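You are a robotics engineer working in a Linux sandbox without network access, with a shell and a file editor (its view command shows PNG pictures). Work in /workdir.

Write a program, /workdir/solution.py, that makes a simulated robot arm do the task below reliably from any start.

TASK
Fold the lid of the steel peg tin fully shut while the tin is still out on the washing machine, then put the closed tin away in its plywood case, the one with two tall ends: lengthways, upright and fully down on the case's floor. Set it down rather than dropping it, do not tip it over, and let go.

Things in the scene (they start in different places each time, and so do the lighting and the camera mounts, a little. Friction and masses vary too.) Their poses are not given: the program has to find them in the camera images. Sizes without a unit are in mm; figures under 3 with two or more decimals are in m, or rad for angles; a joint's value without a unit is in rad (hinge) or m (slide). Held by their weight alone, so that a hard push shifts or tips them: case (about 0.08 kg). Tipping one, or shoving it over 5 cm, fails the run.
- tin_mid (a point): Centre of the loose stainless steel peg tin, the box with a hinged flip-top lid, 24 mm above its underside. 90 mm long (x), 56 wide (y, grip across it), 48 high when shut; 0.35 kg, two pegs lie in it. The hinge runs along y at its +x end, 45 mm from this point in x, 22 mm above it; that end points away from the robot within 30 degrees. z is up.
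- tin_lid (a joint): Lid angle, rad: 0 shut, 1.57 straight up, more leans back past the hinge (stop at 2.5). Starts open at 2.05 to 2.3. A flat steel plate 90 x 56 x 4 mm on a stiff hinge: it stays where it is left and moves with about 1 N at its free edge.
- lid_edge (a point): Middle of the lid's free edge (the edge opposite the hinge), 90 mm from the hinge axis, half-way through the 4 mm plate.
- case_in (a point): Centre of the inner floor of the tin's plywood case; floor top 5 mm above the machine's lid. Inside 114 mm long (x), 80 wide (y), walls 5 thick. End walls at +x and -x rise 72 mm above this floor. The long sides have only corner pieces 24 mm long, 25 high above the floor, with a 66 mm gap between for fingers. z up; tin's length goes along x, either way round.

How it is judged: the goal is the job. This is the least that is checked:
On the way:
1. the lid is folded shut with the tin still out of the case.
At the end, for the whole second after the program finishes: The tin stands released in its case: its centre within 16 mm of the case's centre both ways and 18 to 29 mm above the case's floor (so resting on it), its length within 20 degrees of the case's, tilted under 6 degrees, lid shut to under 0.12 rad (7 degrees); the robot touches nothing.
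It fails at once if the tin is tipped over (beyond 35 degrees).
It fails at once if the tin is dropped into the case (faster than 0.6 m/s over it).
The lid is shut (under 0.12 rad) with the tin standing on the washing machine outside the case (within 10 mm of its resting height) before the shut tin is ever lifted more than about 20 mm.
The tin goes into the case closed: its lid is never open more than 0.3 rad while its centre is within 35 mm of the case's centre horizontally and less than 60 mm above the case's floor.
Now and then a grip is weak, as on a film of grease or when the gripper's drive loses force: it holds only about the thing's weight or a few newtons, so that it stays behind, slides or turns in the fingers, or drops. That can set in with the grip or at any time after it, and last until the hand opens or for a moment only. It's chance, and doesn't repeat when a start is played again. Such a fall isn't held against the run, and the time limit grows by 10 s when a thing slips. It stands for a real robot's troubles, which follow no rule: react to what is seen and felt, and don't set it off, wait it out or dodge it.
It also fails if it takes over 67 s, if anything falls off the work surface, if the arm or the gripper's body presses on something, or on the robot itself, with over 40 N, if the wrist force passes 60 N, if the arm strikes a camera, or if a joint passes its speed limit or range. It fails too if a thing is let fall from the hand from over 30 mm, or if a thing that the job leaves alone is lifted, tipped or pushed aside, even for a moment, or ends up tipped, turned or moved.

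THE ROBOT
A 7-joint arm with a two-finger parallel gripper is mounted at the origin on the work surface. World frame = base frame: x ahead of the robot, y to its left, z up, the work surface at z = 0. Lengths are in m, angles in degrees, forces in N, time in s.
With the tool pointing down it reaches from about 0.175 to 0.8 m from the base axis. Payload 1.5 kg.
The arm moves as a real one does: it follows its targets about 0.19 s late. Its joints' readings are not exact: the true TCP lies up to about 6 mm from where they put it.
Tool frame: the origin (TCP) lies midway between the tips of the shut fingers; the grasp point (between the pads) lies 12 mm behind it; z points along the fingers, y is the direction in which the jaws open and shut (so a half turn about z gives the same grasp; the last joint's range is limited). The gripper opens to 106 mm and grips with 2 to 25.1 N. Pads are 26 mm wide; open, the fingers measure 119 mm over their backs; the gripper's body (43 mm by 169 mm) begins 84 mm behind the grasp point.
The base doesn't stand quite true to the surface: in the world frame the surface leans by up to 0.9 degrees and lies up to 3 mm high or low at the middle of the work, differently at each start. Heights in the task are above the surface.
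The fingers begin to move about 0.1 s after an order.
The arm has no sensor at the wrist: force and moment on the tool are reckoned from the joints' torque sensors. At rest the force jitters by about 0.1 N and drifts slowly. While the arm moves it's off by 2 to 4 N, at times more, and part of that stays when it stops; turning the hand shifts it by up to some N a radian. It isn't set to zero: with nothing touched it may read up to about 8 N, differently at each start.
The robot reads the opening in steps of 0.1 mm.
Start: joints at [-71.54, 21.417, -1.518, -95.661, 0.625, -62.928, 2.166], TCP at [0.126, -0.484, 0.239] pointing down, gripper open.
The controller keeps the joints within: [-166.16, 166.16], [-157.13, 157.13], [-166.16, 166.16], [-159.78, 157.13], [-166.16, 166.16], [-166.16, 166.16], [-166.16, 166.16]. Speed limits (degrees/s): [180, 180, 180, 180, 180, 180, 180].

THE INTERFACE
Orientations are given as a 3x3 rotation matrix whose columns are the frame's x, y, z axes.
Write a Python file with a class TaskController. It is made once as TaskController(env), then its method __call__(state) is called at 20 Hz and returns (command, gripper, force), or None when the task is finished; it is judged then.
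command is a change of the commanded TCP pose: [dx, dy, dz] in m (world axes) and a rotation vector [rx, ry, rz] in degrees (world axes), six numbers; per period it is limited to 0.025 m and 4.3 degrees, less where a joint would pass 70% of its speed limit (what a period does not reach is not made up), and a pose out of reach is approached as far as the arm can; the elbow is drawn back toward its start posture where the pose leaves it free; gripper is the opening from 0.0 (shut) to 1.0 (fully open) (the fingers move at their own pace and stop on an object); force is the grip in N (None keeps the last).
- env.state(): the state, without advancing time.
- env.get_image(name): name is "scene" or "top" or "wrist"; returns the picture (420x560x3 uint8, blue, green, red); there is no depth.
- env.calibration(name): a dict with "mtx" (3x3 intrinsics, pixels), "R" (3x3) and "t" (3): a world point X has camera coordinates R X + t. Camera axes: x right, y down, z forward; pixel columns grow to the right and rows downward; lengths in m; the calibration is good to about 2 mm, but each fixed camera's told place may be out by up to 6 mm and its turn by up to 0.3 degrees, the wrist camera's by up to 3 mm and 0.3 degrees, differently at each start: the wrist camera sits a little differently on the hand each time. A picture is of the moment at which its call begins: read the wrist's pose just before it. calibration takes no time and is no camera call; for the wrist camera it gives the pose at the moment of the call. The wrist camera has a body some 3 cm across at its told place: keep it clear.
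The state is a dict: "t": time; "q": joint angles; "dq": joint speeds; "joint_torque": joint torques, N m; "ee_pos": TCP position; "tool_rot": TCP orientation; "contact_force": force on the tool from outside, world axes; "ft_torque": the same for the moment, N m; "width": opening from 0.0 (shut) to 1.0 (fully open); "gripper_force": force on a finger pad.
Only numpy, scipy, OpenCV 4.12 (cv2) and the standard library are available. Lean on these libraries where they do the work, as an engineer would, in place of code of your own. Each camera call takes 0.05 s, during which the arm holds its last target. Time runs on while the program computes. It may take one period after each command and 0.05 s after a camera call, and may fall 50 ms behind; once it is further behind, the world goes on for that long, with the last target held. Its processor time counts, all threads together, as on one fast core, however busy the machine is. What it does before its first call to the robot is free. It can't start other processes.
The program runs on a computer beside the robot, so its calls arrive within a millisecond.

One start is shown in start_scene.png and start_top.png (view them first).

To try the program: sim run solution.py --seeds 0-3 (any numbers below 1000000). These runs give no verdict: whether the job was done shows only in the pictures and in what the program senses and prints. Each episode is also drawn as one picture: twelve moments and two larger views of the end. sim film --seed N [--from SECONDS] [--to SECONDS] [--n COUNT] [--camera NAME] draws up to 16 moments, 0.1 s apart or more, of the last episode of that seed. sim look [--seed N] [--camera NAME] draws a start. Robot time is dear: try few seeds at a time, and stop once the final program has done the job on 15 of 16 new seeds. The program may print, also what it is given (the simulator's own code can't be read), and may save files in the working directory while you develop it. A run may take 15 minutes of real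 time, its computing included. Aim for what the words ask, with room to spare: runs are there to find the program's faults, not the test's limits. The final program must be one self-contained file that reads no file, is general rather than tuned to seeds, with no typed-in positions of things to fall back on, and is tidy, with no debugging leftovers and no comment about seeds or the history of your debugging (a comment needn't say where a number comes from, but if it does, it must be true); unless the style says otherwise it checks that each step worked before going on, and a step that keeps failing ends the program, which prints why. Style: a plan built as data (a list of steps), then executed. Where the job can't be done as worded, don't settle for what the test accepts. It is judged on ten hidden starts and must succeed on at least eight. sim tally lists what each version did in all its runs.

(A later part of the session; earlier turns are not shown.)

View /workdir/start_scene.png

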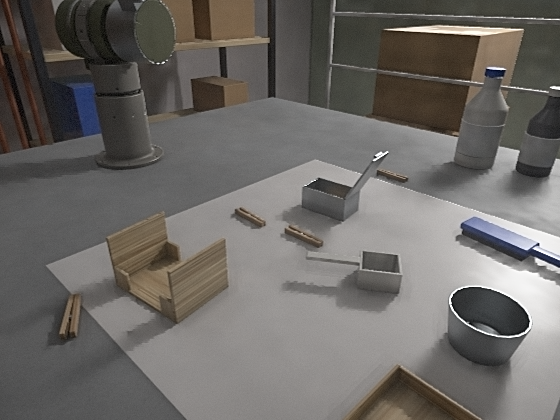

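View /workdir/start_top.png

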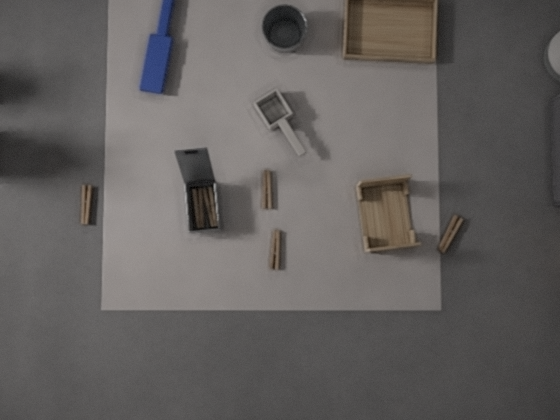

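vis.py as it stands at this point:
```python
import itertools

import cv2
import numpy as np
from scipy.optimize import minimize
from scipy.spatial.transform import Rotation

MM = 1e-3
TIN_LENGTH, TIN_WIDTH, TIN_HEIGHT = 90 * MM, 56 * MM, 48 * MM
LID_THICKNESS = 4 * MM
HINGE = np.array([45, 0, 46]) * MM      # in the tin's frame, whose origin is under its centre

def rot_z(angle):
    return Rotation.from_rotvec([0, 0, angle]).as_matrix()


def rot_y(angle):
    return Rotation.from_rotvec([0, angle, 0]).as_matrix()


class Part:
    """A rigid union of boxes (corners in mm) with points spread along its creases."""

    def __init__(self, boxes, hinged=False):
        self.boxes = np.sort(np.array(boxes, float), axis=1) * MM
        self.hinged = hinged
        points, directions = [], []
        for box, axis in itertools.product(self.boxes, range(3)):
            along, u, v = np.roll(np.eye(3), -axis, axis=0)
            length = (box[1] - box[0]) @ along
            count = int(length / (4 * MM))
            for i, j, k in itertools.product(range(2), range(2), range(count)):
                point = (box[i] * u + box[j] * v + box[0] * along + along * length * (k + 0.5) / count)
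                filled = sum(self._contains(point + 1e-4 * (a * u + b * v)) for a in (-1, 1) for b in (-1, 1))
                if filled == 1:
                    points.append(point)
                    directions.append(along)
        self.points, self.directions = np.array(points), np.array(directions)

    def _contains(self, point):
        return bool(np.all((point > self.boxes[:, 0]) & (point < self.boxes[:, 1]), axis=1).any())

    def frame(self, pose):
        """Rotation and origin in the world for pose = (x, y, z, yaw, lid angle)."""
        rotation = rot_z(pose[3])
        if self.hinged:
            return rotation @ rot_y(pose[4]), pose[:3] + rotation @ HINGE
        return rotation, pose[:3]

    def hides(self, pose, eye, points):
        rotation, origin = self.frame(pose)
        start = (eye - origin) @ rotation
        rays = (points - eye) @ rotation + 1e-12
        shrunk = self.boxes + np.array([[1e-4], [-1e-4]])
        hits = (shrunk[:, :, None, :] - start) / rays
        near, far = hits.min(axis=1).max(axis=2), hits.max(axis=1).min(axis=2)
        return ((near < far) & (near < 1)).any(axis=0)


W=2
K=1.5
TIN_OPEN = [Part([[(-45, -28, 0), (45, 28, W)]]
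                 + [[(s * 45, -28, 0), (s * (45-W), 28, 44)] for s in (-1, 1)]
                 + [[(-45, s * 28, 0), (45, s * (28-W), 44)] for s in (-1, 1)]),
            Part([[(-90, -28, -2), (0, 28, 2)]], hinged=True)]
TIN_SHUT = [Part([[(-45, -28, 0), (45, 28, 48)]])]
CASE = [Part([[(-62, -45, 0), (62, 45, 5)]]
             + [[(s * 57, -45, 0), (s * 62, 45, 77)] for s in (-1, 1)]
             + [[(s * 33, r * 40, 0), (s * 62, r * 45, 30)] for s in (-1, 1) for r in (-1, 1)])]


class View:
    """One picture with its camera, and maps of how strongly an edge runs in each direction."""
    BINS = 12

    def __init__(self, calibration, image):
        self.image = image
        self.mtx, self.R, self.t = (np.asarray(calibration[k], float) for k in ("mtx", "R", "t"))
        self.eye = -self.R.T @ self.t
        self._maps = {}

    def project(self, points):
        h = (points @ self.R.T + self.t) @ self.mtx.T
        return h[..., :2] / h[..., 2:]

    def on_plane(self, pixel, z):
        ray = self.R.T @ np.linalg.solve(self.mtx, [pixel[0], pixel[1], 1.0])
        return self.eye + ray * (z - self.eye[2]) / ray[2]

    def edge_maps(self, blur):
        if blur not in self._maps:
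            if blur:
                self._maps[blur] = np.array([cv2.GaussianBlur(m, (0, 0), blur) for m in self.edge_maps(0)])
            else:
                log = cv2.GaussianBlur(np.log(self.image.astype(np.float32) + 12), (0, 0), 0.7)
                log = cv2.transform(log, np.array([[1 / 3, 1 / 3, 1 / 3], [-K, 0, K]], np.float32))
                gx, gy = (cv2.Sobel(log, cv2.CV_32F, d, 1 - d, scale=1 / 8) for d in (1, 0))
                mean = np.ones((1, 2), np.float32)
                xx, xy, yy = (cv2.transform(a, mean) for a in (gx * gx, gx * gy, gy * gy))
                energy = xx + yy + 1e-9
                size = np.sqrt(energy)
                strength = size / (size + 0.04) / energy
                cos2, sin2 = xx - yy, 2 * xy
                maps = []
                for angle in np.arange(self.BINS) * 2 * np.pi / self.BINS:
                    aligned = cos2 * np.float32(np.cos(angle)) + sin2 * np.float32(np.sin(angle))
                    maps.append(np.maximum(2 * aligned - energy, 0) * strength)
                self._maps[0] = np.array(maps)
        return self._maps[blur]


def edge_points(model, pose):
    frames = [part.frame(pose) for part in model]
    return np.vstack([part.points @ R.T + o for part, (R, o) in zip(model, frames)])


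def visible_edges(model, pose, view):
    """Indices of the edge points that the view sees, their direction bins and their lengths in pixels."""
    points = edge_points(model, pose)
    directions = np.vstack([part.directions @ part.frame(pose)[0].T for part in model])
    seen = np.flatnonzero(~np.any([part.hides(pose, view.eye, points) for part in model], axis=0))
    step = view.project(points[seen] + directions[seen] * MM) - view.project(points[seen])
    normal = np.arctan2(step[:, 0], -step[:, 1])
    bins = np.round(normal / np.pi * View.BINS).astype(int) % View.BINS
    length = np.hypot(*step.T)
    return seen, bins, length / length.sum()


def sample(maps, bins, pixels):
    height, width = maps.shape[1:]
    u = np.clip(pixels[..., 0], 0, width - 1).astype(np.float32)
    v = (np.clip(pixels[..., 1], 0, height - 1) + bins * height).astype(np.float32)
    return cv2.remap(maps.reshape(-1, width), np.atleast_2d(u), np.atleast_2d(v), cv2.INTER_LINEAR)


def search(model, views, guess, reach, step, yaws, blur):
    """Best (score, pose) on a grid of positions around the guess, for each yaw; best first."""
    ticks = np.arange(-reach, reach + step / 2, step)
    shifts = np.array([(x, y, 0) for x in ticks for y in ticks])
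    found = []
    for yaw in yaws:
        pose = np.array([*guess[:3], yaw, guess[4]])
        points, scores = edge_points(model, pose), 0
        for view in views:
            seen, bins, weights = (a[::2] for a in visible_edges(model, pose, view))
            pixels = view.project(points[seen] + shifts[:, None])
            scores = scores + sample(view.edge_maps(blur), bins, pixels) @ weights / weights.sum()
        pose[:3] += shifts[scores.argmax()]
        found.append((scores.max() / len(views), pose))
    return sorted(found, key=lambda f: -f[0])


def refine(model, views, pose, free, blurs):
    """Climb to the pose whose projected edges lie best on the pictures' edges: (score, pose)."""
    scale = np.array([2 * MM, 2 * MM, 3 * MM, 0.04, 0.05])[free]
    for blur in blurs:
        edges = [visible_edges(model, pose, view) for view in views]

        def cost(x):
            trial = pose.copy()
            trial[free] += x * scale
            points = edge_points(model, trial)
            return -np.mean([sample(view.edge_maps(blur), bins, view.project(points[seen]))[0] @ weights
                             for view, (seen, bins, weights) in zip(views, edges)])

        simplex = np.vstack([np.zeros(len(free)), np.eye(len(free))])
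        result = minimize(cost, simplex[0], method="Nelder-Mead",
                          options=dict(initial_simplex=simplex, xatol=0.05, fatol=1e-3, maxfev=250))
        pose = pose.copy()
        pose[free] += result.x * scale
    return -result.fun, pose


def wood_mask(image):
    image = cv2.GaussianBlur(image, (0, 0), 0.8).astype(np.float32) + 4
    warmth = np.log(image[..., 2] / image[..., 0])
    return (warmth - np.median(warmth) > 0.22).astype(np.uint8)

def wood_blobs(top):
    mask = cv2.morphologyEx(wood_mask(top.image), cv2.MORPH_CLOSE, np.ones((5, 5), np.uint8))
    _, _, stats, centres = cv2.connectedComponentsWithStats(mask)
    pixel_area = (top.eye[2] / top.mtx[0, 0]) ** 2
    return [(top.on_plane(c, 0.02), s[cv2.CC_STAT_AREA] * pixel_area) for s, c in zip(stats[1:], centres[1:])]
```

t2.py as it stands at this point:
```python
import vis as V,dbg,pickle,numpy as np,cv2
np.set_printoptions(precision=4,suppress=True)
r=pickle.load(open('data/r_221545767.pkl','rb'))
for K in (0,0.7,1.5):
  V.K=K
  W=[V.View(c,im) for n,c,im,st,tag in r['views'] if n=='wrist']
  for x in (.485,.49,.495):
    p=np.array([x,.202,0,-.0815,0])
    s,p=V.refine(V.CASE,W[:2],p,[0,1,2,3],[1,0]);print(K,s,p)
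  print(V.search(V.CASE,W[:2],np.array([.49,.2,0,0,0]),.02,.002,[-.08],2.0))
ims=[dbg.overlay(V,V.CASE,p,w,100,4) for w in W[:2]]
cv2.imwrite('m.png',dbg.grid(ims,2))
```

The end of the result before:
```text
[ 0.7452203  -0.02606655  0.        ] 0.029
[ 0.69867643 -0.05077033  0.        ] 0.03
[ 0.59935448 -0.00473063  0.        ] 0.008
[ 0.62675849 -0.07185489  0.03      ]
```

```bash
cd /workdir; cat > solution.py <<'E'
"""Fold the peg tin's lid shut, then put the tin away in its plywood case.

Things are found by fitting their edges to the pictures: roughly in the fixed cameras, then exactly in
the wrist camera. The fingertips push the lid along its arc. The tin is carried low, watched in the hand
all the way, brought in over the case's low side and set down by touch. PLAN, near the end, lists the steps.

Lengths are in m and angles in rad, except in commands. A pose is an array indexed by X ... ROLL; its
origin lies under the middle of the thing.
"""
import itertools
from collections import Counter
from typing import Callable, NamedTuple, Optional

import cv2
import numpy as np
from scipy.optimize import minimize
from scipy.spatial.transform import Rotation

MM = 1e-3
X, Y, Z, YAW, LID, PITCH, ROLL = range(7)

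PERIOD = 0.05
TIME_LIMIT, TIME_PER_SLIP = 67.0, 10.0
RETRY_TIME = 14.0                       # the least that another try at the job takes
TRIES = 4                               # per step

JAW_SPAN = 106 * MM
FINGER_HALF_WIDTH = 13 * MM
GRIP_FORCE = 25.0

TIN_WIDTH, TIN_HEIGHT = 56 * MM, 48 * MM
TIN_CORNERS = np.array(list(itertools.product((-45, 45), (-28, 28), (0, 48)))) * MM
HINGE = np.array([45, 0, 46]) * MM
LID_LENGTH, LID_THICKNESS = 90 * MM, 4 * MM
LID_START, LID_SHUT = 2.17, 0.1
CASE_FLOOR, CASE_SIDE = 5 * MM, 30 * MM  # heights of the floor and of the corner pieces

LOOK_HEIGHT = 180 * MM                  # of the fingertips, when the wrist camera measures
CLEAR_HEIGHT = 100 * MM                 # fingertips above the case's tall ends
PUSH_RADIUS = 78 * MM                   # from the hinge to where the fingertips push the lid
PUSH_OPENING, GRASP_OPENING = 21 * MM, 80 * MM
GRASP_HEIGHT = 14 * MM                  # fingertips above the tin's underside
CARRY_HEIGHT = CASE_SIDE + 14 * MM      # of the tin's underside
GATE = 105 * MM                         # this far beside the case's centre the tin can turn freely
SLIP = 5 * MM                           # a corner of the tin that moves this far in the hand has slipped
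GOOD_FIT = 0.25                         # least edge score of a thing that is really there


class StepFailed(Exception):
    """A step did not have the effect that it should have."""


class Slipped(StepFailed):
    """The tin moved in the fingers or left them."""


# ---------------------------------------------------------------------------------------------- geometry

def make_pose(position, yaw=0.0, lid=0.0, pitch=0.0):
    return np.array([*position, yaw, lid, pitch, 0.0])


def rotation(axis, angle):
    return cv2.Rodrigues(np.eye(3)[axis] * angle)[0]


def orientation(pose):
    return rotation(Z, pose[YAW]) @ rotation(Y, pose[PITCH]) @ rotation(X, pose[ROLL])


def to_world(pose, points):
    """Points given in a thing's level frame, in the world."""
    return pose[:3] + np.asarray(points) @ rotation(Z, pose[YAW]).T


def to_local(pose, points):
    return (points - pose[:3]) @ rotation(Z, pose[YAW])


def tin_corners(pose):
    return pose[:3] + TIN_CORNERS @ orientation(pose).T


def half_turn_offset(angle):
    """The angle less the nearest whole number of half turns."""
    return (angle + np.pi / 2) % np.pi - np.pi / 2


def shift_grid(reach, step):
    ticks = np.arange(-reach, reach + step / 2, step)
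    return np.array(list(itertools.product(ticks, ticks, [0.0])))


def lid_push_point(angle):
    """Where the TCP is, in the tin's frame, when the upright fingers touch the back of the lid."""
    along = np.array([-np.cos(angle), 0, np.sin(angle)])
    back = HINGE + LID_THICKNESS / 2 * np.array([np.sin(angle), 0, np.cos(angle)])
    if angle > np.pi / 2:               # the free edge leans against the fingers' flanks
        tip = back + LID_LENGTH * along - [0, 0, LID_LENGTH - PUSH_RADIUS]
    else:
        tip = back + PUSH_RADIUS * along
    return tip + [FINGER_HALF_WIDTH, 0, 0]


# ------------------------------------------------------------------------------------------------ models

class Part:
    """A rigid union of boxes (opposite corners, in mm), with points spread along its outer edges."""

    def __init__(self, boxes, hinged=False):
        self.boxes = np.sort(np.array(boxes, float), axis=1) * MM
        self.hinged = hinged
        points, directions = [], []
        for box, axis in itertools.product(self.boxes, range(3)):
            along, u, v = np.roll(np.eye(3), -axis, axis=0)
            length = (box[1] - box[0]) @ along
            count = int(length / (4 * MM))
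            for i, j, k in itertools.product(range(2), range(2), range(count)):
                point = box[i] * u + box[j] * v + (box[0] + length * (k + 0.5) / count) * along
                around = [point + 0.1 * MM * (a * u + b * v) for a in (-1, 1) for b in (-1, 1)]
                if sum(map(self.contains, around)) == 1:
                    points.append(point)
                    directions.append(along)
        self.points, self.directions = np.array(points), np.array(directions)

    def contains(self, point):
        return bool(np.all((point > self.boxes[:, 0]) & (point < self.boxes[:, 1]), axis=1).any())

    def frame(self, pose):
        axes = orientation(pose)
        if self.hinged:
            return axes @ rotation(Y, max(pose[LID], 0.0)), pose[:3] + axes @ HINGE
        return axes, pose[:3]

    def hides(self, pose, eye, points):
        """Which of the points this part hides from the eye."""
        axes, origin = self.frame(pose)
        shrunk = self.boxes + np.array([[0.1], [-0.1]]) * MM
        hits = (shrunk[:, :, None, :] - (eye - origin) @ axes) / ((points - eye) @ axes + 1e-12)
        near, far = hits.min(axis=1).max(axis=2), hits.max(axis=1).min(axis=2)
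        return ((near < far) & (near < 1)).any(axis=0)


SIDES = (-1, 1)
OPEN_TIN = (Part([[(-45, -28, 0), (45, 28, 2)]]
                 + [[(s * 43, -28, 0), (s * 45, 28, 44)] for s in SIDES]
                 + [[(-45, s * 26, 0), (45, s * 28, 44)] for s in SIDES]),
            Part([[(-90, -28, -2), (0, 28, 2)]], hinged=True))
SHUT_TIN = (Part([[(-45, -28, 0), (45, 28, 48)]]),)
CASE = (Part([[(-62, -45, 0), (62, 45, 5)]]
             + [[(s * 57, -45, 0), (s * 62, 45, 77)] for s in SIDES]
             + [[(s * 33, r * 40, 0), (s * 62, r * 45, 30)] for s in SIDES for r in SIDES]),)


# ------------------------------------------------------------------------------------------------ vision

class View:
    """A picture, its camera, and maps of how strongly an edge runs in each direction at each pixel."""
    DIRECTIONS = 12
    BRIGHTNESS_AND_WARMTH = np.array([[1 / 3, 1 / 3, 1 / 3], [-1.5, 0, 1.5]], np.float32)

    def __init__(self, calibration, image):
        self.mtx, self.R, self.t = (np.asarray(calibration[key], float) for key in ("mtx", "R", "t"))
        self.eye = -self.R.T @ self.t
        self.image = image
        log = cv2.GaussianBlur(cv2.log(image.astype(np.float32) + 12), (0, 0), 0.7)
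        channels = cv2.transform(log, self.BRIGHTNESS_AND_WARMTH)
        gx, gy = (cv2.Sobel(channels, cv2.CV_32F, d, 1 - d, scale=1 / 8) for d in (1, 0))
        xx, xy, yy = (a[..., 0] + a[..., 1] for a in (gx * gx, gx * gy, gy * gy))
        energy = xx + yy + 1e-9
        self.contrast = np.sqrt(energy)
        strength = self.contrast / (self.contrast + 0.04)
        cos2, sin2 = 2 * (xx - yy) / energy, 4 * xy / energy
        angles = np.linspace(0, 2 * np.pi, self.DIRECTIONS, endpoint=False)
        self._maps = {0: np.array([np.maximum(cv2.addWeighted(cos2, np.cos(a), sin2, np.sin(a), -1), 0) * strength
                                   for a in angles])}

    def project(self, points):
        h = (points @ self.R.T + self.t) @ self.mtx.T
        return h[..., :2] / h[..., 2:]

    def on_plane(self, pixels, z):
        rays = np.column_stack([pixels, np.ones(len(pixels))]) @ np.linalg.inv(self.mtx).T @ self.R
        return self.eye + rays * (z - self.eye[Z]) / rays[:, 2:]

    def edge_strength(self, points, directions, blur):
        """Rows of points -> rows of edge strengths, 0 to 1."""
        if blur not in self._maps:
            self._maps[blur] = np.array([cv2.GaussianBlur(m, (0, 0), blur) for m in self._maps[0]])
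        height, width = self.contrast.shape
        pixels = np.clip(self.project(points), 0, [width - 1, height - 1])
        pixels[..., 1] += directions * height
        return cv2.remap(self._maps[blur].reshape(-1, width), pixels.astype(np.float32), None, cv2.INTER_LINEAR)

    def wood(self):
        image = cv2.GaussianBlur(self.image, (0, 0), 0.8).astype(np.float32) + 4
        warmth = np.log(image[..., 2] / image[..., 0])
        return (warmth - np.median(warmth) > 0.22).astype(np.uint8)


class Fit(NamedTuple):
    score: float
    model: tuple
    pose: np.ndarray


def edge_points(model, pose):
    frames = [part.frame(pose) for part in model]
    return np.vstack([part.points @ axes.T + origin for part, (axes, origin) in zip(model, frames)])


def visible_edges(model, pose, view):
    """The edge points that the view sees: their indices, directions in the picture and shares of the length."""
    points = edge_points(model, pose)
    along = np.vstack([part.directions @ part.frame(pose)[0].T for part in model])
    seen = np.flatnonzero(~np.any([part.hides(pose, view.eye, points) for part in model], axis=0))
    step = view.project(points[seen] + along[seen] * MM) - view.project(points[seen])
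    normal = np.arctan2(step[:, 0], -step[:, 1])
    length = np.hypot(*step.T)
    return seen, np.round(normal / np.pi * View.DIRECTIONS).astype(int) % View.DIRECTIONS, length / length.sum()


def search(views, model, pose, shifts, blur):
    """The best fit among shifted copies of the pose."""
    points, scores = edge_points(model, pose), 0
    for view in views:
        seen, directions, shares = (a[::2] for a in visible_edges(model, pose, view))
        scores = scores + view.edge_strength(points[seen] + shifts[:, None], directions, blur) @ shares / shares.sum()
    return Fit(scores.max() / len(views), model, pose + make_pose(shifts[scores.argmax()]))


def refine(views, model, pose, free, blurs):
    """Vary the free entries of the pose until the model's edges lie best on those of the pictures."""
    steps = np.diag([2 * MM, 2 * MM, 3 * MM, 0.04, 0.05, 0.04, 0.04])[free]
    simplex = np.vstack([np.zeros(len(free)), np.eye(len(free))])
    for blur in blurs:
        edges = [visible_edges(model, pose, view) for view in views]

        def cost(x):
            points = edge_points(model, pose + x @ steps)
            return -sum(view.edge_strength(points[None, seen], directions, blur)[0] @ shares
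                        for view, (seen, directions, shares) in zip(views, edges)) / len(views)

        best = minimize(cost, simplex[0], method="Nelder-Mead",
                        options=dict(initial_simplex=simplex, xatol=0.05, fatol=1e-3, maxfev=50 * len(free)))
        pose = pose + best.x @ steps
    return Fit(-best.fun, model, pose)


def by_score(fits):
    return sorted(fits, key=lambda fit: -fit.score)


def locate(views, guesses, reach, turn):
    """The best fit near any of the guesses (model, pose), within reach and turn of it."""
    shifts = shift_grid(reach, 2.5 * MM)
    turns = np.linspace(-turn, turn, 2 * round(turn / 0.07) + 1)
    fits = [by_score(search(views, model, pose + make_pose((0, 0, 0), yaw), shifts, 2.0) for yaw in turns)[0]
            for model, pose in guesses]
    return by_score(refine(views, fit.model, fit.pose, [X, Y, Z, YAW] + [LID] * (fit.model is OPEN_TIN), (1.5, 0))
                    for fit in by_score(fits)[:4])[0]


def find_on_table(top, scene, model, wood_area, turn):
    """Try the model on each patch of wood of about the right area: the case itself, or the pegs in the tin."""
    wood = cv2.morphologyEx(top.wood(), cv2.MORPH_CLOSE, np.ones((5, 5), np.uint8))
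    _, _, stats, centres = cv2.connectedComponentsWithStats(wood)
    areas = stats[1:, cv2.CC_STAT_AREA] * (top.eye[Z] / top.mtx[0, 0]) ** 2
    places = top.on_plane(centres[1:], 20 * MM)[(areas > wood_area[0]) & (areas < wood_area[1])]
    shifts = shift_grid(27 * MM, 3 * MM)
    fits = [search([top, scene], model, make_pose((x, y, 0), np.arctan2(y, x) + yaw, LID_START), shifts, 1.5)
            for x, y, _ in places for yaw in np.arange(-turn, turn, 0.1)]
    if not fits:
        return None
    return refine([top], model, by_score(fits)[0].pose, [X, Y, YAW] + [LID] * (model is OPEN_TIN), (1.0, 0))


def find_clutter(top, tin):
    """Points of the surface where the top picture shows something other than the tin."""
    busy = top.wood() | (top.contrast > 0.06)
    outline = cv2.convexHull(top.project(edge_points(OPEN_TIN, tin)).astype(np.int32))
    cv2.fillConvexPoly(busy, outline, 0)
    cv2.polylines(busy, [outline], True, 0, thickness=13)
    return top.on_plane(np.argwhere(busy)[:, ::-1], 0.0)


def track_in_hand(view, last):
    """Follow the tin in the hand's frame from its last pose there."""
    return refine([view], SHUT_TIN, last, [X, Z, PITCH], (1.5,))


def find_in_hand(view, last):
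    """Find the tin in the hand's frame, however it has slid or turned between the pads."""
    shifts = np.array(list(itertools.product(np.arange(-24, 25, 2), [0], np.arange(-38, 13, 2)))) * MM
    fits = [search([view], SHUT_TIN, make_pose(last[:3], last[YAW], pitch=pitch), shifts, 3.0)
            for pitch in np.linspace(-0.5, 0.5, 11)]
    starts = [last] + [fit.pose for fit in by_score(fits)[:2]]
    return by_score(refine([view], SHUT_TIN, pose, [X, Y, Z, YAW, PITCH], (3.0, 1.5)) for pose in starts)[0]


# ------------------------------------------------------------------------------------------------ motion

class Arm:
    """Motions with the tool pointing down, as generators that yield one command per period."""
    DOWN = np.diag([1.0, -1.0, -1.0])
    ACCELERATION = 1.0
    TURN_PER_COMMAND = 3.3              # degrees
    COLLISION_FORCE = 14.0

    def __init__(self, env):
        self.env = env
        self.state = env.state()
        self.position = np.array(self.state["ee_pos"])      # as commanded
        self.axes = np.array(self.state["tool_rot"])
        self.opening = JAW_SPAN

    @property
    def yaw(self):
        return np.arctan2(self.axes[1, 0], self.axes[0, 0])

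    @property
    def width(self):
        return self.state["width"] * JAW_SPAN

    def view(self, camera):
        return View(self.env.calibration(camera), self.env.get_image(camera))

    def hand_view(self):
        """The wrist picture, with its camera placed in the hand's frame: origin at the TCP, z up the fingers."""
        state, camera = self.env.state(), self.env.calibration("wrist")
        camera = dict(mtx=camera["mtx"], R=camera["R"] @ state["tool_rot"] @ self.DOWN,
                      t=camera["R"] @ state["ee_pos"] + camera["t"])
        return View(camera, self.env.get_image("wrist"))

    def command(self, shift=(0, 0, 0), turn=(0, 0, 0)):
        self.position = self.position + shift
        self.axes = Rotation.from_rotvec(turn, degrees=True).as_matrix() @ self.axes
        return np.r_[shift, turn]

    def wait(self, seconds):
        for _ in range(round(seconds / PERIOD)):
            yield self.command()

    def stop_here(self):
        """Take back the part of the command that the arm has not yet carried out."""
        for shift in [(self.state["ee_pos"] - self.position) / 3] * 3:
            yield self.command(shift)

    def move(self, points, yaw=None, speed=0.35, watch=None):
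        """Go smoothly through the points. watch is called before each command and may take a picture."""
        tick = 2 * PERIOD if watch else PERIOD
        path = np.vstack([self.position, points])
        along = np.r_[0, np.cumsum(np.linalg.norm(np.diff(path, axis=0), axis=1))]
        goal = rotation(Z, self.yaw if yaw is None else yaw) @ self.DOWN
        turn = Rotation.from_matrix(goal @ self.axes.T).as_rotvec(degrees=True)
        seconds = max(1.5 * along[-1] / speed, np.sqrt(6 * along[-1] / self.ACCELERATION),
                      1.5 * np.linalg.norm(turn) / self.TURN_PER_COMMAND * tick)
        u = np.linspace(0, 1, int(seconds / tick) + 2)
        share = u * u * (3 - 2 * u)
        track = np.column_stack([np.interp(share * along[-1], along, c) for c in path.T] + [np.outer(share, turn)])
        force = np.array(self.state["contact_force"])
        for step in np.diff(track, axis=0):
            if np.linalg.norm(self.state["contact_force"] - force) > self.COLLISION_FORCE:
                yield from self.stop_here()
                raise StepFailed("the hand ran into something")
            if watch:
                watch()
            yield self.command(step[:3], step[3:])

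    def move_to_height(self, z, **options):
        yield from self.move([*self.position[:2], z], **options)

    def settle(self):
        yield from self.wait(0.3)
        for _ in range(10):
            miss = np.linalg.norm(self.state["ee_pos"] - self.position)
            if miss < 1.2 * MM:
                break
            yield self.command()
        if miss > 4 * MM:
            self.position, self.axes = np.array(self.state["ee_pos"]), np.array(self.state["tool_rot"])
            raise StepFailed(f"the arm stopped {miss / MM:.0f} mm from its target")

    def touch_down(self, lowest, force=5.0, speed=0.012):
        """Sink until something pushes back. Returns the height at which it did, or None."""
        free = self.state["contact_force"][Z]
        sinking = int(max(self.position[Z] - lowest, 0) / (speed * PERIOD))
        for shift in [-speed * PERIOD] * sinking + [0] * 5:
            yield self.command((0, 0, shift))
            if self.state["contact_force"][Z] - free > force:
                height = self.state["ee_pos"][Z]
                yield self.command((0, 0, height - self.position[Z]))
                return height
        return None

    def set_jaws(self, opening):
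        """Move the fingers and wait until they have stopped."""
        self.opening = opening
        yield from self.wait(0.2)
        for _ in range(25):
            before = self.width
            yield from self.wait(0.1)
            if abs(self.width - before) < 0.3 * MM:
                return


# ----------------------------------------------------------------------------------------------- the job

class Job:
    """What is known about the scene, and the steps of the job. A step that did not work raises StepFailed."""

    def __init__(self, arm):
        self.arm = arm
        self.tin = self.case = self.clutter = None
        self.home = None                # where the tin stood when its lid was shut
        self.grip = None                # the tin's pose in the hand's frame
        self.grip_score = 0.0
        self.dropped = False            # the tin may be some way from where it is believed to be
        self.stowed = False

    # Looking

    def look_at(self, pose):
        """Two wrist pictures of a thing, from above and to either side."""
        if self.arm.position[Z] < pose[Z] + CLEAR_HEIGHT:
            yield from self.arm.move_to_height(pose[Z] + CLEAR_HEIGHT, speed=0.2)
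        self.arm.opening = JAW_SPAN
        stations = to_world(pose, [(-10 * MM, side * 40 * MM, LOOK_HEIGHT) for side in SIDES])
        views = []
        for station in sorted(stations, key=lambda s: np.linalg.norm(s - self.arm.position)):
            yield from self.arm.move(station, pose[YAW])
            yield from self.arm.settle()
            views.append(self.arm.view("wrist"))
        return views

    def fit_case(self, views):
        guesses = [(CASE, self.case + make_pose((0, 0, z * MM))) for z in (-8, -4, 0, 4, 8)]
        fit = locate(views, guesses, 40 * MM if self.dropped else 25 * MM, 0.28 if self.dropped else 0.14)
        if fit.score < GOOD_FIT:
            raise StepFailed("the wrist camera cannot make out the case")
        self.case = fit.pose

    def fit_tin(self, views):
        lids = (0.3, 0.6, 1.0, 1.4, 1.8, 2.05, 2.3)
        guesses = [(OPEN_TIN, make_pose(self.tin[:3], self.tin[YAW], lid)) for lid in lids]
        guesses += [(SHUT_TIN, make_pose(self.tin[:3] + [0, 0, z * MM], self.tin[YAW])) for z in (-5, 0, 8)]
        fit = locate(views, guesses, 50 * MM if self.dropped else 25 * MM, 0.42 if self.dropped else 0.14)
        if fit.score < GOOD_FIT:
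            self.dropped = True
            raise StepFailed("the wrist camera cannot make out the tin standing upright")
        self.tin = fit.pose

    def survey(self):
        yield from self.arm.wait(PERIOD)
        top, scene = self.arm.view("top"), self.arm.view("scene")
        tin = find_on_table(top, scene, OPEN_TIN, wood_area=(5e-4, 6e-3), turn=1.0)
        case = find_on_table(top, scene, CASE, wood_area=(6e-3, 2.5e-2), turn=np.pi / 2)
        for name, fit in (("tin", tin), ("case", case)):
            if fit is None or fit.score < GOOD_FIT:
                raise StepFailed(f"the fixed cameras do not show the {name}")
        self.tin, self.case = tin.pose, case.pose
        self.clutter = find_clutter(top, self.tin)

    def measure_case(self):
        self.fit_case((yield from self.look_at(self.case)))

    def measure_tin(self):
        """Measure the tin, and the case as well if the tin is close enough to have moved it."""
        views = yield from self.look_at(self.tin)
        self.fit_tin(views)
        if np.linalg.norm(self.tin[:2] - self.case[:2]) < GATE + 25 * MM:
            self.fit_case(views)
        self.dropped = False
        offset = to_local(self.case, self.tin[:3]) - [0, 0, CASE_FLOOR]
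        self.stowed = bool(np.all(np.abs(offset) < np.array([14, 14, 8]) * MM)
                           and abs(half_turn_offset(self.tin[YAW] - self.case[YAW])) < 0.28)

    # The lid

    def lid_is_shut(self):
        return self.tin[LID] < LID_SHUT

    def fold_lid(self):
        arm, tin = self.arm, self.tin
        arc = to_world(tin, [lid_push_point(angle) for angle in np.linspace(tin[LID] + 0.25, 0.12, 40)])
        arm.opening = PUSH_OPENING
        yield from arm.move([*arc[0, :2], tin[Z] + LOOK_HEIGHT - 15 * MM], tin[YAW])
        yield from arm.move(arc[0], speed=0.15)
        yield from arm.move(arc, speed=0.08)
        yield from arm.settle()
        pressed = yield from arm.touch_down(tin[Z] + TIN_HEIGHT - 8 * MM)
        yield from arm.wait(0.2)
        yield from self.measure_tin()
        if pressed is None:
            raise StepFailed("the fingers felt no lid to press home")
        if not self.lid_is_shut():
            raise StepFailed(f"the lid is still open by {self.tin[LID]:.2f} rad")

    # The tin in the hand

    def holding(self):
        return abs(self.arm.width - TIN_WIDTH) < 4 * MM

    def hang(self):
        """How far the tin's lowest corner is below the fingertips."""
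        return -tin_corners(self.grip)[:, Z].min()

    def held_position(self):
        """The middle of the held tin, at the height of its lowest corner."""
        middle = tin_corners(self.grip).mean(axis=0)
        return self.arm.position + rotation(Z, self.arm.yaw) @ [middle[X], middle[Y], -self.hang()]

    def feel_grip(self):
        if not self.holding():
            raise Slipped("the tin left the fingers")

    def watch_grip(self):
        def unmoved(fit):
            return np.linalg.norm(tin_corners(fit.pose) - tin_corners(self.grip), axis=1).max() < SLIP

        self.feel_grip()
        view = self.arm.hand_view()
        fit = track_in_hand(view, self.grip)
        if not (unmoved(fit) and fit.score > 0.6 * self.grip_score) and not unmoved(find_in_hand(view, self.grip)):
            raise Slipped("the tin slid in the fingers")

    def shift_tin(self, place, yaw=None, speed=0.18, watch=None):
        """Bring held_position to the place, in a straight line."""
        yaw = self.arm.yaw if yaw is None else yaw
        offset = rotation(Z, yaw - self.arm.yaw) @ (self.held_position() - self.arm.position)
        yield from self.arm.move(place - offset, yaw, speed, watch)

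    def raise_tin(self, watch):
        height = max(self.case[Z], self.home[Z]) + CARRY_HEIGHT
        yield from self.shift_tin([*self.held_position()[:2], height], speed=0.08, watch=watch)

    def enter_case(self, watch):
        yaw = self.arm.yaw + half_turn_offset(self.case[YAW] - self.arm.yaw - self.grip[YAW])
        yield from self.shift_tin([*self.case[:2], self.held_position()[Z]], yaw, 0.1, watch)

    def lower_tin(self, floor, watch=None):
        """Lower the tin onto the floor. Returns how far above the floor it met something, or None."""
        landing = floor + self.hang()
        if self.arm.position[Z] > landing + 8 * MM:
            yield from self.arm.move_to_height(landing + 8 * MM, speed=0.06, watch=watch)
        yield from self.arm.wait(0.3)
        height = yield from self.arm.touch_down(landing - 8 * MM)
        return None if height is None else height - landing

    def grasp(self):
        arm, tin = self.arm, self.tin
        if self.home is None:
            self.home = tin
        self.grip = make_pose((0, 0, -GRASP_HEIGHT))
        arm.opening = GRASP_OPENING
        yield from arm.move(to_world(tin, (0, 0, CLEAR_HEIGHT)), tin[YAW])
        yield from arm.move(to_world(tin, (0, 0, GRASP_HEIGHT)), speed=0.12)
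        yield from arm.settle()
        yield from arm.set_jaws(0.0)
        if not self.holding():
            raise StepFailed(f"the fingers closed to {arm.width / MM:.0f} mm, which is not the tin's width")
        self.grip_score, _, self.grip = find_in_hand(arm.hand_view(), self.grip)

    def lift(self):
        yield from self.raise_tin(self.watch_grip)
        if abs(self.grip[PITCH]) > 0.12:
            raise StepFailed("the tin sits crooked in the fingers")

    def carry(self):
        """Line the tin up beside the case, then bring it in between the tall ends."""
        x, y, z = to_local(self.case, self.held_position())
        side = np.copysign(GATE, y)
        yaw = self.arm.yaw + half_turn_offset(self.case[YAW] - self.arm.yaw - self.grip[YAW])
        if abs(x) > 6 * MM or abs(y) > GATE or abs(yaw - self.arm.yaw) > 0.1:
            if abs(y) < GATE:
                yield from self.shift_tin(to_world(self.case, (x, side, z)), watch=self.watch_grip)
            yield from self.shift_tin(to_world(self.case, (0, side, z)), yaw, watch=self.watch_grip)
        yield from self.enter_case(self.watch_grip)

    def set_down(self):
        gap = yield from self.lower_tin(self.case[Z] + CASE_FLOOR, self.watch_grip)
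        if gap is None:
            raise StepFailed("the case's floor was not felt")
        if gap > 7 * MM:
            raise StepFailed("the tin caught on something above the case's floor")

    def release(self):
        self.tin = make_pose(self.held_position(), self.arm.yaw)
        yield from self.arm.set_jaws(GRASP_OPENING)
        if self.arm.width < GRASP_OPENING - 5 * MM:
            raise StepFailed("the fingers did not open")

    def is_stowed(self):
        return self.stowed

    def verify(self):
        yield from self.measure_tin()
        if not self.stowed:
            raise StepFailed("the tin does not stand square on the case's floor")
        if not self.lid_is_shut():
            raise StepFailed("the lid has come open")

    # Recovery

    def free_place(self, near):
        """The nearest place on this side of the case with room for the tin and the open fingers."""
        places = near + shift_grid(120 * MM, 8 * MM)
        beside = to_local(self.case, places)[:, Y] * np.sign(to_local(self.case, near)[Y])
        places = np.vstack([places[beside > GATE - 15 * MM], [*self.home[:2], near[Z]]])
        for place in places[np.argsort(np.linalg.norm(places - near, axis=1))]:
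            around = np.abs(to_local(make_pose(place, self.arm.yaw), self.clutter)[:, :2])
            if np.all(place[:2] == self.home[:2]) or not np.all(around < np.array([55, 45]) * MM, axis=1).any():
                return place

    def put_down_safely(self):
        """Set a badly held tin down in the case if it is already over it, and otherwise on a free place."""
        _, _, self.grip = find_in_hand(self.arm.hand_view(), self.grip)
        here = self.held_position()
        x, y, z = np.abs(to_local(self.case, here))
        inside = y < 14 * MM and z < CASE_SIDE - 6 * MM
        over = y < GATE - 35 * MM and z >= CASE_SIDE - 6 * MM
        if x < 20 * MM and (inside or over):
            if over:
                yield from self.enter_case(self.feel_grip)
            yield from self.lower_tin(self.case[Z] + CASE_FLOOR)
            return
        place = self.free_place(here)
        if np.linalg.norm(place - here) > 5 * MM:
            yield from self.raise_tin(self.feel_grip)
            yield from self.shift_tin([*place[:2], self.held_position()[Z]], speed=0.25, watch=self.feel_grip)
            _, _, self.grip = find_in_hand(self.arm.hand_view(), self.grip)
        yield from self.lower_tin((self.case[Z] + self.home[Z]) / 2)

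    def let_go(self):
        """Get the tin out of the hand, as gently as the grip allows, so that it can be gripped afresh."""
        yield from self.arm.wait(0.3)
        try:
            if self.holding():
                yield from self.put_down_safely()
        except StepFailed as failure:
            print(f"while putting the tin down: {failure}")
        self.tin = make_pose([*self.held_position()[:2], self.home[Z]], self.arm.yaw)
        self.dropped = True
        yield from self.arm.set_jaws(GRASP_OPENING)


class Step(NamedTuple):
    name: str
    action: Callable
    skip_if: Optional[Callable] = None
    recovery: Optional[Callable] = None     # run after a failure
    resume_at: Optional[str] = None         # where to go on after a failure, if not at this step


REGRASP = dict(skip_if=Job.is_stowed, recovery=Job.let_go, resume_at="measure the tin")
PLAN = [
    Step("survey the table", Job.survey),
    Step("measure the case", Job.measure_case),
    Step("measure the tin", Job.measure_tin),
    Step("fold the lid", Job.fold_lid, skip_if=Job.lid_is_shut, resume_at="measure the tin"),
    Step("grasp the tin", Job.grasp, **REGRASP),
    Step("lift the tin", Job.lift, **REGRASP),
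    Step("carry the tin", Job.carry, **REGRASP),
    Step("set the tin down", Job.set_down, **REGRASP),
    Step("let go", Job.release, skip_if=Job.is_stowed),
    Step("check the result", Job.verify, skip_if=Job.is_stowed, resume_at="measure the tin"),
]


def execute(plan, job):
    """Run the steps in turn, going back after a failure until the tries or the time are used up."""
    names = [step.name for step in plan]
    failures, time_limit, index = Counter(), TIME_LIMIT, 0
    while index < len(plan):
        step = plan[index]
        try:
            if not (step.skip_if and step.skip_if(job)):
                yield from step.action(job)
            index += 1
        except StepFailed as failure:
            print(f"{job.arm.state['t']:.1f} s, {step.name}: {failure}")
            failures[step.name] += 1
            time_limit += TIME_PER_SLIP * isinstance(failure, Slipped)
            if step.recovery:
                yield from step.recovery(job)
            if failures[step.name] >= TRIES or job.arm.state["t"] + RETRY_TIME > time_limit:
                print(f"Giving up, with no tries or time left to {step.name}: {failure}")
                return
            index = names.index(step.resume_at or step.name)
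    print("The shut tin stands in its case.")


class TaskController:
    def __init__(self, env):
        cv2.setNumThreads(1)
        self.arm = Arm(env)
        self.commands = execute(PLAN, Job(self.arm))

    def __call__(self, state):
        self.arm.state = state
        command = next(self.commands, None)
        if command is None:
            return None
        return command, self.arm.opening / JAW_SPAN, GRIP_FORCE
E
cat > t5.py <<'E'
import solution as V,dbg,pickle,glob,time,numpy as np,cv2
cv2.setNumThreads(1)
np.set_printoptions(precision=4,suppress=True)
for f in sorted(glob.glob('data/s0*')):
    d=pickle.load(open(f,'rb'));t=time.process_time()
    top,sc=V.View(*d['top']),V.View(*d['scene'])
    a=V.find_on_table(top,sc,V.OPEN_TIN,(5e-4,6e-3),1.0);b=V.find_on_table(top,sc,V.CASE,(6e-3,2.5e-2),np.pi/2)
    print(round(a.score,2),a.pose[:5],round(b.score,2),b.pose[:4],len(V.find_clutter(top,a.pose)),time.process_time()-t)
r=pickle.load(open('data/r_221545767.pkl','rb'))
ims=[];last=V.make_pose((0,0,-.014))
for n,c,im,st,tag in r['views']:
    if n=='wrist' and 24<st['t']<31:
        t=time.process_time()
        v=V.View(dict(mtx=c['mtx'],R=c['R']@st['tool_rot']@V.Arm.DOWN,t=c['R']@st['ee_pos']+c['t']),im)
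        t1=time.process_time();f=V.find_in_hand(v,last);t2=time.process_time();last=f.pose if not ims else last
        g=V.track_in_hand(v,last);t3=time.process_time()
        print(f.score,f.pose,g.score,g.pose,t1-t,t2-t1,t3-t2)
        ims.append(dbg.overlay(V,V.SHUT_TIN,f.pose,v,150,3))
cv2.imwrite('m.png',dbg.grid(ims,2))
W=[V.View(c,im) for n,c,im,st,tag in r['views'] if n=='wrist']
j=V.Job(None)
_l=V.locate
def L(*a):
    t=time.process_time();f=_l(*a);print(f.score,len(f.model),f.pose,time.process_time()-t);return f
V.locate=L
j.case=V.make_pose((.488,.202,0),-.11);j.fit_case(W[:2])
j.tin=V.make_pose((.483,-.165,0),.44,2);j.fit_tin(W[2:4]);j.fit_tin(W[4:6])
j.dropped=True;j.tin=j.case.copy();j.fit_tin(W[-2:]);j.fit_case(W[-2:])
E
OMP_NUM_THREADS=1 python3 t5.py
```

View /workdir/m.png

```text
0.6 [ 0.4835 -0.165   0.      0.4373  1.9906] 0.54 [ 0.4865  0.2032  0.     -0.0977] 21332 1.359650102
0.54 [ 0.5084  0.1451  0.     -0.5093  2.3   ] 0.49 [ 0.5288 -0.1342  0.      0.2046] 19577 1.3590885310000003
0.59 [ 0.4783  0.1417  0.     -0.3864  2.1942] 0.48 [ 0.5168 -0.1502  0.     -0.4543] 21102 1.351314628
0.57 [ 0.47   -0.1772  0.      0.0677  2.0324] 0.47 [ 0.4568  0.1326  0.     -0.2692] 19965 1.2004083659999996
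0.56 [ 0.4669 -0.1815  0.     -0.1953  2.2042] 0.47 [ 0.5145  0.1861  0.     -0.4763] 22355 1.143966218
0.59 [ 0.5234  0.158   0.     -0.4002  2.1774] 0.48 [ 0.5054 -0.1792  0.     -0.3371] 21315 1.336114277
0.48 [ 0.4937  0.1435  0.     -0.0895  2.0824] 0.47 [ 0.5394 -0.1606  0.     -0.1535] 19555 1.3114490669999999
0.6 [0.4821 0.1955 0.     0.3019 2.1239] 0.46 [ 0.53   -0.1793  0.     -0.1266] 20285 1.225337016000001
0.62 [ 0.4844 -0.1455  0.     -0.2503  2.1222] 0.5 [0.4978 0.1908 0.     0.3249] 21125 1.2560486319999988
0.56 [ 0.5275 -0.1311  0.      0.2548  2.1111] 0.5 [0.5277 0.1461 0.     0.4228] 21015 1.2290440300000007
0.51 [ 0.5294  0.1332  0.     -0.3365  2.2714] 0.49 [ 0.5008 -0.1966  0.      0.3231] 19426 1.258041446
0.6 [ 0.4527  0.1564  0.     -0.4449  2.188 ] 0.49 [ 0.4655 -0.1352  0.     -0.4117] 21477 1.1645620300000008
0.48730813238202436 [-0.0008  0.002  -0.0128  0.0011  0.      0.0064  0.    ] 0.48660323008286155 [-0.0008  0.002  -0.0128  0.0011  0.      0.0064  0.    ] 0.004801357999999922 0.06839637500000073 0.002463303999999056
0.4553700427070462 [-0.0009  0.0018 -0.0132  0.0059  0.      0.0074  0.    ] 0.4540042239397374 [-0.0008  0.002  -0.013   0.0011  0.      0.0113  0.    ] 0.023141235999998955 0.0709844490000009 0.002803853999999717
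0.4567665495680784 [-0.0007  0.0019 -0.0128  0.0005  0.      0.0102  0.    ] 0.45612493261091824 [-0.0006  0.002  -0.0128  0.0011  0.      0.0109  0.    ] 0.017143726999998776 0.07730117900000089 0.0025370529999992897
0.48253275711119165 [-0.0001  0.0023 -0.0123 -0.0009  0.      0.0043  0.    ] 0.47778326559566026 [-0.0006  0.002  -0.0128  0.0011  0.      0.0101  0.    ] 0.005660387999999017 0.06853921600000135 0.0022941529999975785
0.49943527601230525 1 [ 0.4955  0.2013  0.0036 -0.0837  0.      0.      0.    ] 0.3505231590000015
0.5692758529724302 2 [ 0.489  -0.1765  0.0003  0.4596  2.0632  0.      0.    ] 0.4386256749999973
0.48090053728753634 1 [ 0.4875 -0.1773  0.0009  0.4601  0.      0.      0.    ] 0.45105792400000055
0.5904188715315656 1 [ 0.4911  0.2035  0.0047 -0.0855  0.      0.      0.    ] 2.7447788919999994
0.506377262266519 1 [ 0.4953  0.201   0.0029 -0.0819  0.      0.      0.    ] 0.9591670950000015
```

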